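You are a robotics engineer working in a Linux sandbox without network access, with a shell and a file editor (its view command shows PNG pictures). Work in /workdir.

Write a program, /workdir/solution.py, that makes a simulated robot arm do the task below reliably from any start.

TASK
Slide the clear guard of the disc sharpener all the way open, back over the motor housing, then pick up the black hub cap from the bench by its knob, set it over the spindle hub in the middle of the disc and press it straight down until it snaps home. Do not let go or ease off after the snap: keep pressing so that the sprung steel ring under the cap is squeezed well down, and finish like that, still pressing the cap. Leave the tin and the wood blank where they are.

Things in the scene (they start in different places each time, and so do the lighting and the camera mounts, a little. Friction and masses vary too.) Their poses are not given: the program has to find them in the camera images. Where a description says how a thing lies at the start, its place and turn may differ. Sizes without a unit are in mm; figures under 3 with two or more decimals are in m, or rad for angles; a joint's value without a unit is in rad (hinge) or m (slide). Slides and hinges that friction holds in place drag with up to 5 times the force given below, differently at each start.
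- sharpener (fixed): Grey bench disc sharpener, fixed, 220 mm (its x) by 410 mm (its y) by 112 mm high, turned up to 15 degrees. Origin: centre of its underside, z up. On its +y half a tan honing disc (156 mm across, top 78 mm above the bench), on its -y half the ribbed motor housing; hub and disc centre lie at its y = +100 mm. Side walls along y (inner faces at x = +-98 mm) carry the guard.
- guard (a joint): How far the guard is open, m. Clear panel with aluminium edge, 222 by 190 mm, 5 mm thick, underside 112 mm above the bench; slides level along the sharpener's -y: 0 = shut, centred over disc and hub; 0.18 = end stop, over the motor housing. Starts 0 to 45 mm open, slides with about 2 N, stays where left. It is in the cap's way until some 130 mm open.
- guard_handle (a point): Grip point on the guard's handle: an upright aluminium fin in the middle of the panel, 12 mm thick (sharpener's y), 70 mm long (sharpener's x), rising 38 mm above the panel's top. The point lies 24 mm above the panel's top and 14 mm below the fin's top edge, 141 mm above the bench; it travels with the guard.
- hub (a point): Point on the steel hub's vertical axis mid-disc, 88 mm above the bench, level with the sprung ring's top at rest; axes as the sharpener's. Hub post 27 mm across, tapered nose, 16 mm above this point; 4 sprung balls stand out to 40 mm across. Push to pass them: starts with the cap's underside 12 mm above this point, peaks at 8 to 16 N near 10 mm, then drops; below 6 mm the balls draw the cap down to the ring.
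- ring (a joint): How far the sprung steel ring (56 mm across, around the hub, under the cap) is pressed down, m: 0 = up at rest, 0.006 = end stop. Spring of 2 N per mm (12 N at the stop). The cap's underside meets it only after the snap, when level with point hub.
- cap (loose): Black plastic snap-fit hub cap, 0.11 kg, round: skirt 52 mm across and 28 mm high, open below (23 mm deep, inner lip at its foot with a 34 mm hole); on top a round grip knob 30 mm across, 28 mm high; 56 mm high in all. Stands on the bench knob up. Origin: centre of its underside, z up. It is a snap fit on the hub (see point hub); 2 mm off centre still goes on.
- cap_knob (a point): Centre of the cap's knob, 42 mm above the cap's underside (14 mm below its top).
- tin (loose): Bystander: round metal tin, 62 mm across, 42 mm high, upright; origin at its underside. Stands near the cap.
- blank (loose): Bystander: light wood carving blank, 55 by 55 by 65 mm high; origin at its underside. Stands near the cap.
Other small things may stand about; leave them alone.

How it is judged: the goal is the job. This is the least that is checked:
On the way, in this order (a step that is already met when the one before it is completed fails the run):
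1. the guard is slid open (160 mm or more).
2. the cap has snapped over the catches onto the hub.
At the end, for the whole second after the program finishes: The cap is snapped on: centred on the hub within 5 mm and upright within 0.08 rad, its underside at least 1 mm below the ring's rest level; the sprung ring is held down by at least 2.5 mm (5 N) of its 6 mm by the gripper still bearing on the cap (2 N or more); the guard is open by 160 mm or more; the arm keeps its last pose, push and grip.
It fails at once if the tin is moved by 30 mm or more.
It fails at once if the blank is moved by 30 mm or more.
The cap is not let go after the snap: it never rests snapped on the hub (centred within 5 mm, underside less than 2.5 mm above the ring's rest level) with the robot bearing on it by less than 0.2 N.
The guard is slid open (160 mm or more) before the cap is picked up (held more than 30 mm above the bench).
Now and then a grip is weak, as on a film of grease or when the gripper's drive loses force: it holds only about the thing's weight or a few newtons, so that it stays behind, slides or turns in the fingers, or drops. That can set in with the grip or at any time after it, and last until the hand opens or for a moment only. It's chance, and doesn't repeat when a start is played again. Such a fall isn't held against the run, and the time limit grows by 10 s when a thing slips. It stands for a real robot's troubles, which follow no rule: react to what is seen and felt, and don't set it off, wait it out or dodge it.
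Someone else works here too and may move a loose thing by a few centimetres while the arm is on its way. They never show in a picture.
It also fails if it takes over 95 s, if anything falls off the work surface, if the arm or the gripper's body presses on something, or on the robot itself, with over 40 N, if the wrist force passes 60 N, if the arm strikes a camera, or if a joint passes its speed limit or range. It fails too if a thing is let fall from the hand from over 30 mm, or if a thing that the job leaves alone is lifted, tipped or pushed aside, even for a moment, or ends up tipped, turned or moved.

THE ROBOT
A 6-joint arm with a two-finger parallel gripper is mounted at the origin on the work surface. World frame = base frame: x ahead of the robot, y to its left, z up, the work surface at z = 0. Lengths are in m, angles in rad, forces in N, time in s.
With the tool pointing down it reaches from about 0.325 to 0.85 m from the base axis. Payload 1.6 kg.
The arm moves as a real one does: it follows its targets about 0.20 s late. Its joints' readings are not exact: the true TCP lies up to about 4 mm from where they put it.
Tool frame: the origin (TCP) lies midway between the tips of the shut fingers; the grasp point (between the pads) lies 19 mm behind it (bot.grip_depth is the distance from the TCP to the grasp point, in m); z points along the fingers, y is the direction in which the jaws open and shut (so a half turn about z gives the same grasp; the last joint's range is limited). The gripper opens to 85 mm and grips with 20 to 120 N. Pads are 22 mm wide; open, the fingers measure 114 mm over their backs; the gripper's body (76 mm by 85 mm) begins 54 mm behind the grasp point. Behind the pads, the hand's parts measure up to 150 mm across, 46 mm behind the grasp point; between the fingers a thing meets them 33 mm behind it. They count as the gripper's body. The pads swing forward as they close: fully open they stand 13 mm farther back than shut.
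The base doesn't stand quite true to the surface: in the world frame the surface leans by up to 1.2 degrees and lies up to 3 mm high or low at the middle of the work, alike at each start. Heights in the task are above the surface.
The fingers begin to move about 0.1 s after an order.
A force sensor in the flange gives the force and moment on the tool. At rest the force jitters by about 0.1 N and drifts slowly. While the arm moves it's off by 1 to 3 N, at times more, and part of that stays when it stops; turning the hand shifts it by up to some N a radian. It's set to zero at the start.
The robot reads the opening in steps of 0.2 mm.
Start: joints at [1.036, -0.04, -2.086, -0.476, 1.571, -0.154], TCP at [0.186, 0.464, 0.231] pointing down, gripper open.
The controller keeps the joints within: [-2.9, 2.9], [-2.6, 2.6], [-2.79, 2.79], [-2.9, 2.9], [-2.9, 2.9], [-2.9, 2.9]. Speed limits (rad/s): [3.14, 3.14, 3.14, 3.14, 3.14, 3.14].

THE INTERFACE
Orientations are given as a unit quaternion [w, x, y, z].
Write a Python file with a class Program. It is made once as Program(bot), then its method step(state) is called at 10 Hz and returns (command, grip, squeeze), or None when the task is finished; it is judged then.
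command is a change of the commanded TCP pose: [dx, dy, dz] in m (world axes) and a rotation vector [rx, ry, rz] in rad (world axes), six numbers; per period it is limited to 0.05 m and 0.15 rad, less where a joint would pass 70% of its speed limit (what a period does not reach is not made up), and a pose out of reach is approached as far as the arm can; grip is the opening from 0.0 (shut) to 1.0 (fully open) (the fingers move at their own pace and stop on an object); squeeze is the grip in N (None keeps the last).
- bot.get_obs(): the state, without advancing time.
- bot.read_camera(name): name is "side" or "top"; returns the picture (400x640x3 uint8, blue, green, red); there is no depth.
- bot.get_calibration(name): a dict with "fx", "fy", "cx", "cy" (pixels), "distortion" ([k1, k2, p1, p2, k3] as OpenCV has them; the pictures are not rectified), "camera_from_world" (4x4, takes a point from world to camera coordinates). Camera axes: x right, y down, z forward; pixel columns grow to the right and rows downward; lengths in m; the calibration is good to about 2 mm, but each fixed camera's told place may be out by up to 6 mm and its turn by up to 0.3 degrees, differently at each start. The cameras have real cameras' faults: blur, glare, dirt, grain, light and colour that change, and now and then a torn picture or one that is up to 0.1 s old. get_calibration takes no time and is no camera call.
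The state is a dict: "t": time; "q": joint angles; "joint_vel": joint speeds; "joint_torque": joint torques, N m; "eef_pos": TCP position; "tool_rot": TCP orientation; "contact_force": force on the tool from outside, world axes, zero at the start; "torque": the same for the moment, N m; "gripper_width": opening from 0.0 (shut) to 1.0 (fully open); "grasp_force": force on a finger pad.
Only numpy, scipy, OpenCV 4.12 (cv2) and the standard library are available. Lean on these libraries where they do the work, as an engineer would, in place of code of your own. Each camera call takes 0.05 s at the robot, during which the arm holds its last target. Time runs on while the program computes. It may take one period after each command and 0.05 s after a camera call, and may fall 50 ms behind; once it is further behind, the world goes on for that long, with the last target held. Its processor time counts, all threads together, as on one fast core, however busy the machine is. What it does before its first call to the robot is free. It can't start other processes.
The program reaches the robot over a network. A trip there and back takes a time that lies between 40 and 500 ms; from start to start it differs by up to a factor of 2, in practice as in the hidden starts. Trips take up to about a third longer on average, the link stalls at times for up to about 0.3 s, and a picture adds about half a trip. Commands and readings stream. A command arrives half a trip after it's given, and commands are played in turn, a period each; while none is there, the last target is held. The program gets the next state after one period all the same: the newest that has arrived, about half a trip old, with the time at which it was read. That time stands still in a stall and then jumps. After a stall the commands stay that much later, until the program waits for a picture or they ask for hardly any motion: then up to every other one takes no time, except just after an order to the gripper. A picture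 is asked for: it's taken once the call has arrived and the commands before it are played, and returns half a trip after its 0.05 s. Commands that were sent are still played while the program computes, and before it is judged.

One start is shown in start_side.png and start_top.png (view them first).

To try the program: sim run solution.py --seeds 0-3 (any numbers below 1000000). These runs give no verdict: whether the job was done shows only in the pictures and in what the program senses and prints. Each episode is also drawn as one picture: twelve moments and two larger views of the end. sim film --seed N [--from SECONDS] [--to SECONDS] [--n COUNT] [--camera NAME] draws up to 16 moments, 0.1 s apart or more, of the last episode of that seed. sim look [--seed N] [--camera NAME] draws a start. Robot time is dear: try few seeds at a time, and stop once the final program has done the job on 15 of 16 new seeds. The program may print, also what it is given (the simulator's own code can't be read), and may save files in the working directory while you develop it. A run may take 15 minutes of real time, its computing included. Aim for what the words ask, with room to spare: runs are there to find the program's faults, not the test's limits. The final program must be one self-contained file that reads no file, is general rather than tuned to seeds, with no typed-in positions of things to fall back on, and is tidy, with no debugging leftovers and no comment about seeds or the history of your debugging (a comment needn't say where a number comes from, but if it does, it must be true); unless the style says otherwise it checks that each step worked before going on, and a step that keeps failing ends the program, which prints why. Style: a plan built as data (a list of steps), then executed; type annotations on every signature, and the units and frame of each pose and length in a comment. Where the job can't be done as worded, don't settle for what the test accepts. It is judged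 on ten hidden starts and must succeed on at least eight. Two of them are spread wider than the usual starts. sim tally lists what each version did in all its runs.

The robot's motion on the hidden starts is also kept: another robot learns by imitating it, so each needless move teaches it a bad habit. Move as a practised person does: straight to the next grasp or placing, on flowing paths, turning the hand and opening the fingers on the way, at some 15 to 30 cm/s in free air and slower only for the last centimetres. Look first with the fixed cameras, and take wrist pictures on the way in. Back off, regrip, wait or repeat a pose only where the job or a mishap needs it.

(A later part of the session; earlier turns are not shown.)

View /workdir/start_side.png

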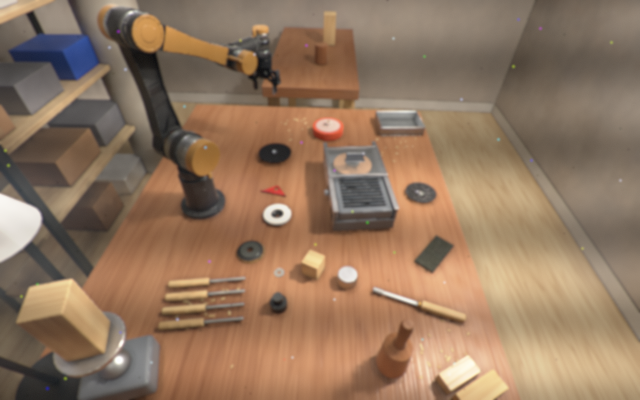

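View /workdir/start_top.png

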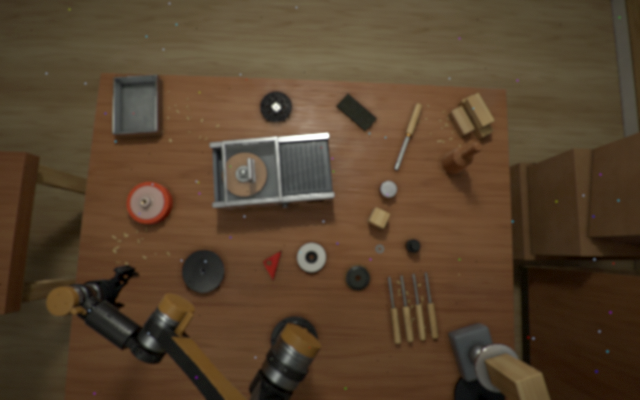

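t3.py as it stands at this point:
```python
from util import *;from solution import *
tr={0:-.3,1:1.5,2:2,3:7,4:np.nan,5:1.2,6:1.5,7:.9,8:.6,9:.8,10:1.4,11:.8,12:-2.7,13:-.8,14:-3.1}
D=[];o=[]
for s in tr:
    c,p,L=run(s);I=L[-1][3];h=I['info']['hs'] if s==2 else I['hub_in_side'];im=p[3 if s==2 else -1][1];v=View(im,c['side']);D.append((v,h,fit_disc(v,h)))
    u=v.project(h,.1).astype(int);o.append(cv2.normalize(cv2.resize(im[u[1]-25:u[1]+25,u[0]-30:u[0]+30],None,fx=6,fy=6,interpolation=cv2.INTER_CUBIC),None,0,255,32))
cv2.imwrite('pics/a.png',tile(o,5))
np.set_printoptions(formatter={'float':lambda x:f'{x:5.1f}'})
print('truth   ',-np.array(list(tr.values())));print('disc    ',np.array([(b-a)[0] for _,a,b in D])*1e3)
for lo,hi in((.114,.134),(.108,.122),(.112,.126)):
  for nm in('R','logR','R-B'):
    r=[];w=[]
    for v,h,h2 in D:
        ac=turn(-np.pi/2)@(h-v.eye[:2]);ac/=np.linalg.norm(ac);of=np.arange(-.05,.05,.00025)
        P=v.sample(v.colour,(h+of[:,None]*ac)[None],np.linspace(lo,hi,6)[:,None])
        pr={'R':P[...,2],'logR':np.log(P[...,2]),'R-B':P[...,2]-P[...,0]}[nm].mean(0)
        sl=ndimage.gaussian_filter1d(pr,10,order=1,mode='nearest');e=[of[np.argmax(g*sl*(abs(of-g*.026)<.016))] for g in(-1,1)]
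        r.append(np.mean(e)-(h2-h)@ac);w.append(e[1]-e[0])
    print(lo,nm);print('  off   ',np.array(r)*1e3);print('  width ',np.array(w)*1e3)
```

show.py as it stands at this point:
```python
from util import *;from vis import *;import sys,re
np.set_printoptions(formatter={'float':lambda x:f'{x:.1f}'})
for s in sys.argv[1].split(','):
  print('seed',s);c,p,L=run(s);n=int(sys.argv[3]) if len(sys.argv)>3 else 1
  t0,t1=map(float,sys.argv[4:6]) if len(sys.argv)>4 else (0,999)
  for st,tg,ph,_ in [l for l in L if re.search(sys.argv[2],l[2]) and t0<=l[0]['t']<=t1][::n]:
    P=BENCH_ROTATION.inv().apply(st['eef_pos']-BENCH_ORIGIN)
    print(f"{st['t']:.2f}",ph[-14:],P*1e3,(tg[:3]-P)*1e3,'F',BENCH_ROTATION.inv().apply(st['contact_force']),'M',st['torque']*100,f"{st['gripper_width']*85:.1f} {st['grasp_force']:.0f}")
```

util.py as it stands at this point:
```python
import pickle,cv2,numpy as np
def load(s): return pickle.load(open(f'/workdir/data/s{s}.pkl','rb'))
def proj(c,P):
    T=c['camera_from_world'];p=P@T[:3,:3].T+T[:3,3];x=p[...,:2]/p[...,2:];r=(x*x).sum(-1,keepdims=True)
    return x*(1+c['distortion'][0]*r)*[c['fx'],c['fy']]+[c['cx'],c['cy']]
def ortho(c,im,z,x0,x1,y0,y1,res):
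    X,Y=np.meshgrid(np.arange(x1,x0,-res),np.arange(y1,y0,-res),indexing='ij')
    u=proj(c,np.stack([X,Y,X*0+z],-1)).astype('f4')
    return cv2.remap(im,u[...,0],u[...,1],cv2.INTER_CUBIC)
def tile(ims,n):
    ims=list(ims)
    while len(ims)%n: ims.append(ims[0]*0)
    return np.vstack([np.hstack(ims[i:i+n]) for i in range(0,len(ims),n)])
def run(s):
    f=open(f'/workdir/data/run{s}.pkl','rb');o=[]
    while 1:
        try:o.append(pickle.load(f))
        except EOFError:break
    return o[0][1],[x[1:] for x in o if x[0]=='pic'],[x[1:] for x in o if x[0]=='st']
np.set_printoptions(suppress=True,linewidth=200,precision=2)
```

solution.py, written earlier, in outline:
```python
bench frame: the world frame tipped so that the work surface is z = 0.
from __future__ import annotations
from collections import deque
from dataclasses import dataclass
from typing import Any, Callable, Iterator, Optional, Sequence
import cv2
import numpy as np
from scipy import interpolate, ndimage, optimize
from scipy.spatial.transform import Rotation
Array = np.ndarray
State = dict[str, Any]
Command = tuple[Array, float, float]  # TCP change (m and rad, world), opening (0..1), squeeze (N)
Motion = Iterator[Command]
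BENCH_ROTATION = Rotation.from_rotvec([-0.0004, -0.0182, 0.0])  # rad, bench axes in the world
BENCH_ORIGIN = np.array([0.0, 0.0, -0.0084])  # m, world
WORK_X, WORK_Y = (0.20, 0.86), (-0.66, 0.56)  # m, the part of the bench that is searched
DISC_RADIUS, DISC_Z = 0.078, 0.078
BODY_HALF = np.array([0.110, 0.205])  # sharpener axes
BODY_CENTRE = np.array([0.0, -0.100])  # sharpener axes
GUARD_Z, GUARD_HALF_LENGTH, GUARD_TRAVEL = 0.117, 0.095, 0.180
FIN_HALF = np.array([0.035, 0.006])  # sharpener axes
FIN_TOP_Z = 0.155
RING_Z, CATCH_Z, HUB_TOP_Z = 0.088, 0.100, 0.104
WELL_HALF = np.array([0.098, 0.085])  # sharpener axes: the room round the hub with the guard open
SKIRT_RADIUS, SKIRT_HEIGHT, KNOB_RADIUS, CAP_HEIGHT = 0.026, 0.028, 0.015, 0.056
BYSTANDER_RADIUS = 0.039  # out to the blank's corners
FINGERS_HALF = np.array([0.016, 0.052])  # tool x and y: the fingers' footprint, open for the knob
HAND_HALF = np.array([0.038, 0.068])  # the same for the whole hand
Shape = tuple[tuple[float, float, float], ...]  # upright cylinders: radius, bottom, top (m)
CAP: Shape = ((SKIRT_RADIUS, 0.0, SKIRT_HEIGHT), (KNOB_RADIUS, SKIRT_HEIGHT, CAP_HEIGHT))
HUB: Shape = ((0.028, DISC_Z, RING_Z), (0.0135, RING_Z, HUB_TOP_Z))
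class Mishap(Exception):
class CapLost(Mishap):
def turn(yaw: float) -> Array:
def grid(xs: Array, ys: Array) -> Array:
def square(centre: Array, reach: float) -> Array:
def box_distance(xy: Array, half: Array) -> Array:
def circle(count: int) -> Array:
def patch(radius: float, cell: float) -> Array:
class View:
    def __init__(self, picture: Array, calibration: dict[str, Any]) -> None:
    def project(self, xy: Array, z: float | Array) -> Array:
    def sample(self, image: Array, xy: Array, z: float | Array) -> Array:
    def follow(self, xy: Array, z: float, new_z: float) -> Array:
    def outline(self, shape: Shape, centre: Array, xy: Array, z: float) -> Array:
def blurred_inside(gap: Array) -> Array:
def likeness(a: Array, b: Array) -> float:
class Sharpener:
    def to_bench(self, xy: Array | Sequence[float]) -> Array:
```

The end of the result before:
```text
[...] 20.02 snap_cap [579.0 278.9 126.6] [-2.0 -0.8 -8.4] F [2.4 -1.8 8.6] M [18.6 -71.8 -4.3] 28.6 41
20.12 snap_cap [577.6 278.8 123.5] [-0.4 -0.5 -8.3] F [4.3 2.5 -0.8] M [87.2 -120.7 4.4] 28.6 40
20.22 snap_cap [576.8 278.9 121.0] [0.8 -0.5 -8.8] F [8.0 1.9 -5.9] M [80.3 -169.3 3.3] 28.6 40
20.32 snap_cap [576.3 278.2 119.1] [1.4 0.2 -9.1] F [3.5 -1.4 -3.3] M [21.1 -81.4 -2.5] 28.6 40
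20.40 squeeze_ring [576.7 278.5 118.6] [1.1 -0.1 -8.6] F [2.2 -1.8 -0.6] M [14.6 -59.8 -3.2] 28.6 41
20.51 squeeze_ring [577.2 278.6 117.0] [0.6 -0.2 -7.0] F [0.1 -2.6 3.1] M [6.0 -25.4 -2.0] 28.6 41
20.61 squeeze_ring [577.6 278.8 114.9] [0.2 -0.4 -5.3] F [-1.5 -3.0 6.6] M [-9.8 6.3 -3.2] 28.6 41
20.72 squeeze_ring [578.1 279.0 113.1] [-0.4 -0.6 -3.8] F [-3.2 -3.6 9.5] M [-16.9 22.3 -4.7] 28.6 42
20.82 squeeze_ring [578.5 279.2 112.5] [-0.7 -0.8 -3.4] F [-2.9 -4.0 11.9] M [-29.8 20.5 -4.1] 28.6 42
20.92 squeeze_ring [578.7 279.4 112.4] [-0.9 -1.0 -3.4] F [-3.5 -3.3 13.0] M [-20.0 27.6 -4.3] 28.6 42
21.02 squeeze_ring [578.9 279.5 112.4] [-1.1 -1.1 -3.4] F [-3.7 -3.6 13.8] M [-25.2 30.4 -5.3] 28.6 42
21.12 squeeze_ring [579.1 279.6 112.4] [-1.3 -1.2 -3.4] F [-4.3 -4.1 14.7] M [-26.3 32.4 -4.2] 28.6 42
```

```bash
cd /workdir; python3 t3.py | head -5;  python3 show.py 14 'centre|snap' 2 | cut -c1-130; python3 - <<'E'
from util import *;from solution import *
for s in range(5,15):
    c,p,L=run(s);I=L[-1][3];v=View(p[-1][1],c['side']);h=I['hub_in_side'];hub=I['sharpener'][:2]
    sn=[l for l in L if l[2].startswith('snap')];f0=np.mean([l[0]['torque'] for l in sn[:3]],0)
    P=lambda st:BENCH_ROTATION.inv().apply(st['eef_pos']-BENCH_ORIGIN)
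    # neutral point: regress position on side force around the snap
    k=[l for l in L[-25:] if .112<P(l[0])[2]<.124];X=np.array([P(l[0])[:2] for l in k]);M=np.array([l[0]['torque']-f0 for l in k]);F=np.c_[-M[:,1],M[:,0]]/.225
    print(s,'seen',held_cap_offset(v,h,.11)*1e3,'disc',(fit_disc(v,h)-h)*1e3,'at pic',(P(p[-1][2])-np.r_[hub,.14])*1e3,'truth',((X+F/4000).mean(0)-hub)*1e3)
E
```

```text
truth    [  0.3  -1.5  -2.0  -7.0   nan  -1.2  -1.5  -0.9  -0.6  -0.8  -1.4  -0.8   2.7   0.8   3.1]
disc     [  0.4   0.6   2.1   1.8  -0.2   3.6  -0.1  -0.2   0.5  -0.1   2.4   0.0   2.1   1.1   1.5]
0.114 R
  off    [  1.8  -0.9  -5.0 -12.1   2.6   1.5  -1.6   0.2   0.5   0.7  -1.6   0.5   2.4   1.0   3.0]
  width  [ 42.8  42.0  42.0  42.5  41.8  39.3  42.3  42.0  44.0  44.0  44.0  42.8  43.0  42.3  43.8]
seed 14
13.75 entre_cap/hold [566.9 209.8 173.6] [-1.1 2.3 -33.6] F [-1.1 0.2 -1.0] M [0.5 1.7 0.6] 28.6 40
13.96 entre_cap/move [565.9 211.5 148.8] [-1.3 0.6 -8.8] F [0.2 0.7 -1.2] M [0.2 2.1 -1.2] 28.6 40
14.40 snap_cap [565.9 211.7 140.2] [-2.5 0.6 -1.2] F [0.2 0.7 -1.6] M [0.5 2.4 -0.4] 28.6 40
14.59 snap_cap [564.5 212.2 139.0] [-1.1 0.1 -2.0] F [-0.2 0.4 -1.5] M [-1.9 0.4 -1.2] 28.6 40
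14.80 snap_cap [563.3 212.4 137.9] [0.2 -0.1 -2.9] F [-0.1 0.4 -1.1] M [-1.2 1.6 -0.1] 28.6 40
15.00 snap_cap [563.5 212.5 138.0] [-0.0 -0.2 -5.0] F [-0.2 0.1 -0.8] M [-1.2 2.7 0.6] 28.6 40
15.20 snap_cap [563.4 212.5 135.9] [0.0 -0.2 -4.9] F [-0.6 0.4 -1.0] M [-1.4 2.3 1.1] 28.6 40
15.39 snap_cap [563.3 212.5 133.5] [0.1 -0.2 -4.5] F [-0.2 0.4 -1.1] M [-0.4 1.8 0.1] 28.6 40
15.60 snap_cap [563.3 212.5 131.2] [0.2 -0.2 -4.2] F [-0.3 0.3 -0.5] M [0.3 0.5 0.3] 28.6 40
15.80 snap_cap [564.2 212.7 130.5] [-0.8 -0.4 -5.5] F [-2.0 0.1 7.5] M [-11.3 42.6 -0.7] 28.6 41
15.99 snap_cap [565.2 213.0 130.1] [-2.0 -0.7 -7.1] F [-3.7 -0.0 13.1] M [-19.9 81.7 -1.7] 28.6 41
16.07 snap_cap [565.5 213.2 129.9] [-2.4 -0.9 -7.9] F [-4.4 -0.2 15.9] M [-33.7 90.5 0.1] 28.6 41
16.40 snap_cap [567.0 214.7 129.6] [-4.1 -2.5 -7.6] F [-2.0 -0.5 22.2] M [-31.6 59.3 0.2] 28.6 42
16.60 snap_cap [567.5 215.3 129.4] [-4.7 -3.1 -7.4] F [-1.4 0.7 23.0] M [-11.6 41.4 -0.1] 28.6 42
16.79 snap_cap [567.4 215.4 129.2] [-4.8 -3.2 -7.2] F [-2.2 0.8 24.3] M [-16.1 57.4 -0.5] 28.6 42
17.00 snap_cap [567.4 215.4 129.2] [-4.8 -3.1 -7.2] F [-0.9 0.7 24.0] M [-12.4 33.8 0.5] 28.6 42
17.20 snap_cap [567.4 215.3 129.2] [-4.8 -3.1 -7.2] F [-0.9 1.0 24.3] M [-9.2 32.0 0.1] 28.6 42
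17.38 snap_cap [567.3 215.4 129.1] [-4.8 -3.1 -7.1] F [-1.1 1.1 24.2] M [-11.5 34.8 -0.8] 28.6 42
17.60 snap_cap [567.3 215.3 129.1] [-4.8 -3.1 -7.1] F [-1.1 1.1 24.5] M [-10.5 32.8 0.3] 28.6 42
17.81 p_cap/sidestep [567.3 215.3 129.1] [-4.8 -3.1 4.0] F [-1.3 1.4 25.0] M [-10.0 28.0 0.1] 28.6 43
18.00 p_cap/sidestep [566.1 215.2 129.5] [-3.6 -3.0 3.6] F [1.7 1.4 17.3] M [5.6 -27.5 1.5] 28.6 42
18.20 p_cap/sidestep [562.0 212.6 130.0] [0.4 -0.4 3.1] F [1.7 0.9 1.8] M [1.4 -45.4 -0.8] 28.6 41
18.38 p_cap/sidestep [561.4 212.3 130.9] [0.9 -2.1 2.2] F [0.6 0.5 -0.5] M [2.1 -14.8 0.5] 28.6 41
18.61 snap_cap [561.6 212.4 131.8] [0.5 -4.1 0.3] F [0.1 0.5 -1.7] M [-1.7 0.6 -0.2] 28.6 40
18.80 snap_cap [562.0 212.3 133.1] [0.1 -4.1 -3.1] F [-0.5 1.8 -1.3] M [10.5 4.4 -0.1] 28.6 40
19.00 snap_cap [562.3 209.1 132.8] [-0.2 -0.9 -4.7] F [-0.5 0.6 -1.5] M [-2.4 1.1 -1.3] 28.6 40
19.20 snap_cap [562.4 208.6 131.7] [-0.3 -0.3 -5.7] F [-0.5 0.3 -1.0] M [-0.7 1.3 -1.0] 28.6 40
19.40 snap_cap [562.9 209.6 130.3] [-0.8 -1.3 -6.3] F [0.5 1.6 6.5] M [25.0 -18.4 1.3] 28.6 41
19.60 snap_cap [563.1 210.9 129.0] [-1.0 -2.4 -6.9] F [-1.3 4.5 9.0] M [87.0 14.0 5.6] 28.6 41
19.80 snap_cap [563.8 211.1 128.1] [-1.8 -2.3 -8.0] F [-2.3 3.7 13.6] M [82.0 36.1 3.9] 28.6 42
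20.00 snap_cap [562.3 210.9 124.0] [-0.3 -1.8 -8.0] F [0.6 5.5 1.1] M [115.5 -15.5 -3.2] 28.6 41
20.20 snap_cap [560.9 210.3 119.6] [1.3 -1.0 -9.5] F [-0.0 3.5 -2.3] M [57.2 -3.3 3.0] 28.6 41
5 seen [ 1.46 -0.18] disc [3.61 9.75] at pic [ 0.13 -0.25  0.58] truth [0.69 0.66]
6 seen [-1.64  0.16] disc [-0.07  1.66] at pic [ 0.14 -0.66  0.88] truth [1.07 0.63]
7 seen [ 0.25 -0.03] disc [-0.17 -1.5 ] at pic [ 0.69 -1.52  2.32] truth [-4.02  0.98]
8 seen [ 0.45 -0.02] disc [0.47 3.94] at pic [ 0.35 -0.69  0.84] truth [0.26 0.72]
9 seen [ 0.7  -0.06] disc [-0.14  0.74] at pic [ 0.05 -0.41  0.75] truth [0.07 0.67]
10 seen [-1.58  0.19] disc [2.39 0.23] at pic [ 0.29 -0.94  0.82] truth [1.66 0.49]
11 seen [ 0.53 -0.04] disc [0.  5.8] at pic [ 0.09 -0.28  0.94] truth [0.63 0.3 ]
12 seen [ 2.35 -0.2 ] disc [ 2.08 11.16] at pic [ 0.24 -0.18  0.85] truth [-1.6   0.67]
13 seen [ 1.02 -0.13] disc [ 1.14 -1.75] at pic [ 0.53 -1.21  1.35] truth [-1.17  0.63]
14 seen [ 2.96 -0.29] disc [1.48 3.29] at pic [ 0.46 -1.32  1.06] truth [-3.65 -1.34]
```

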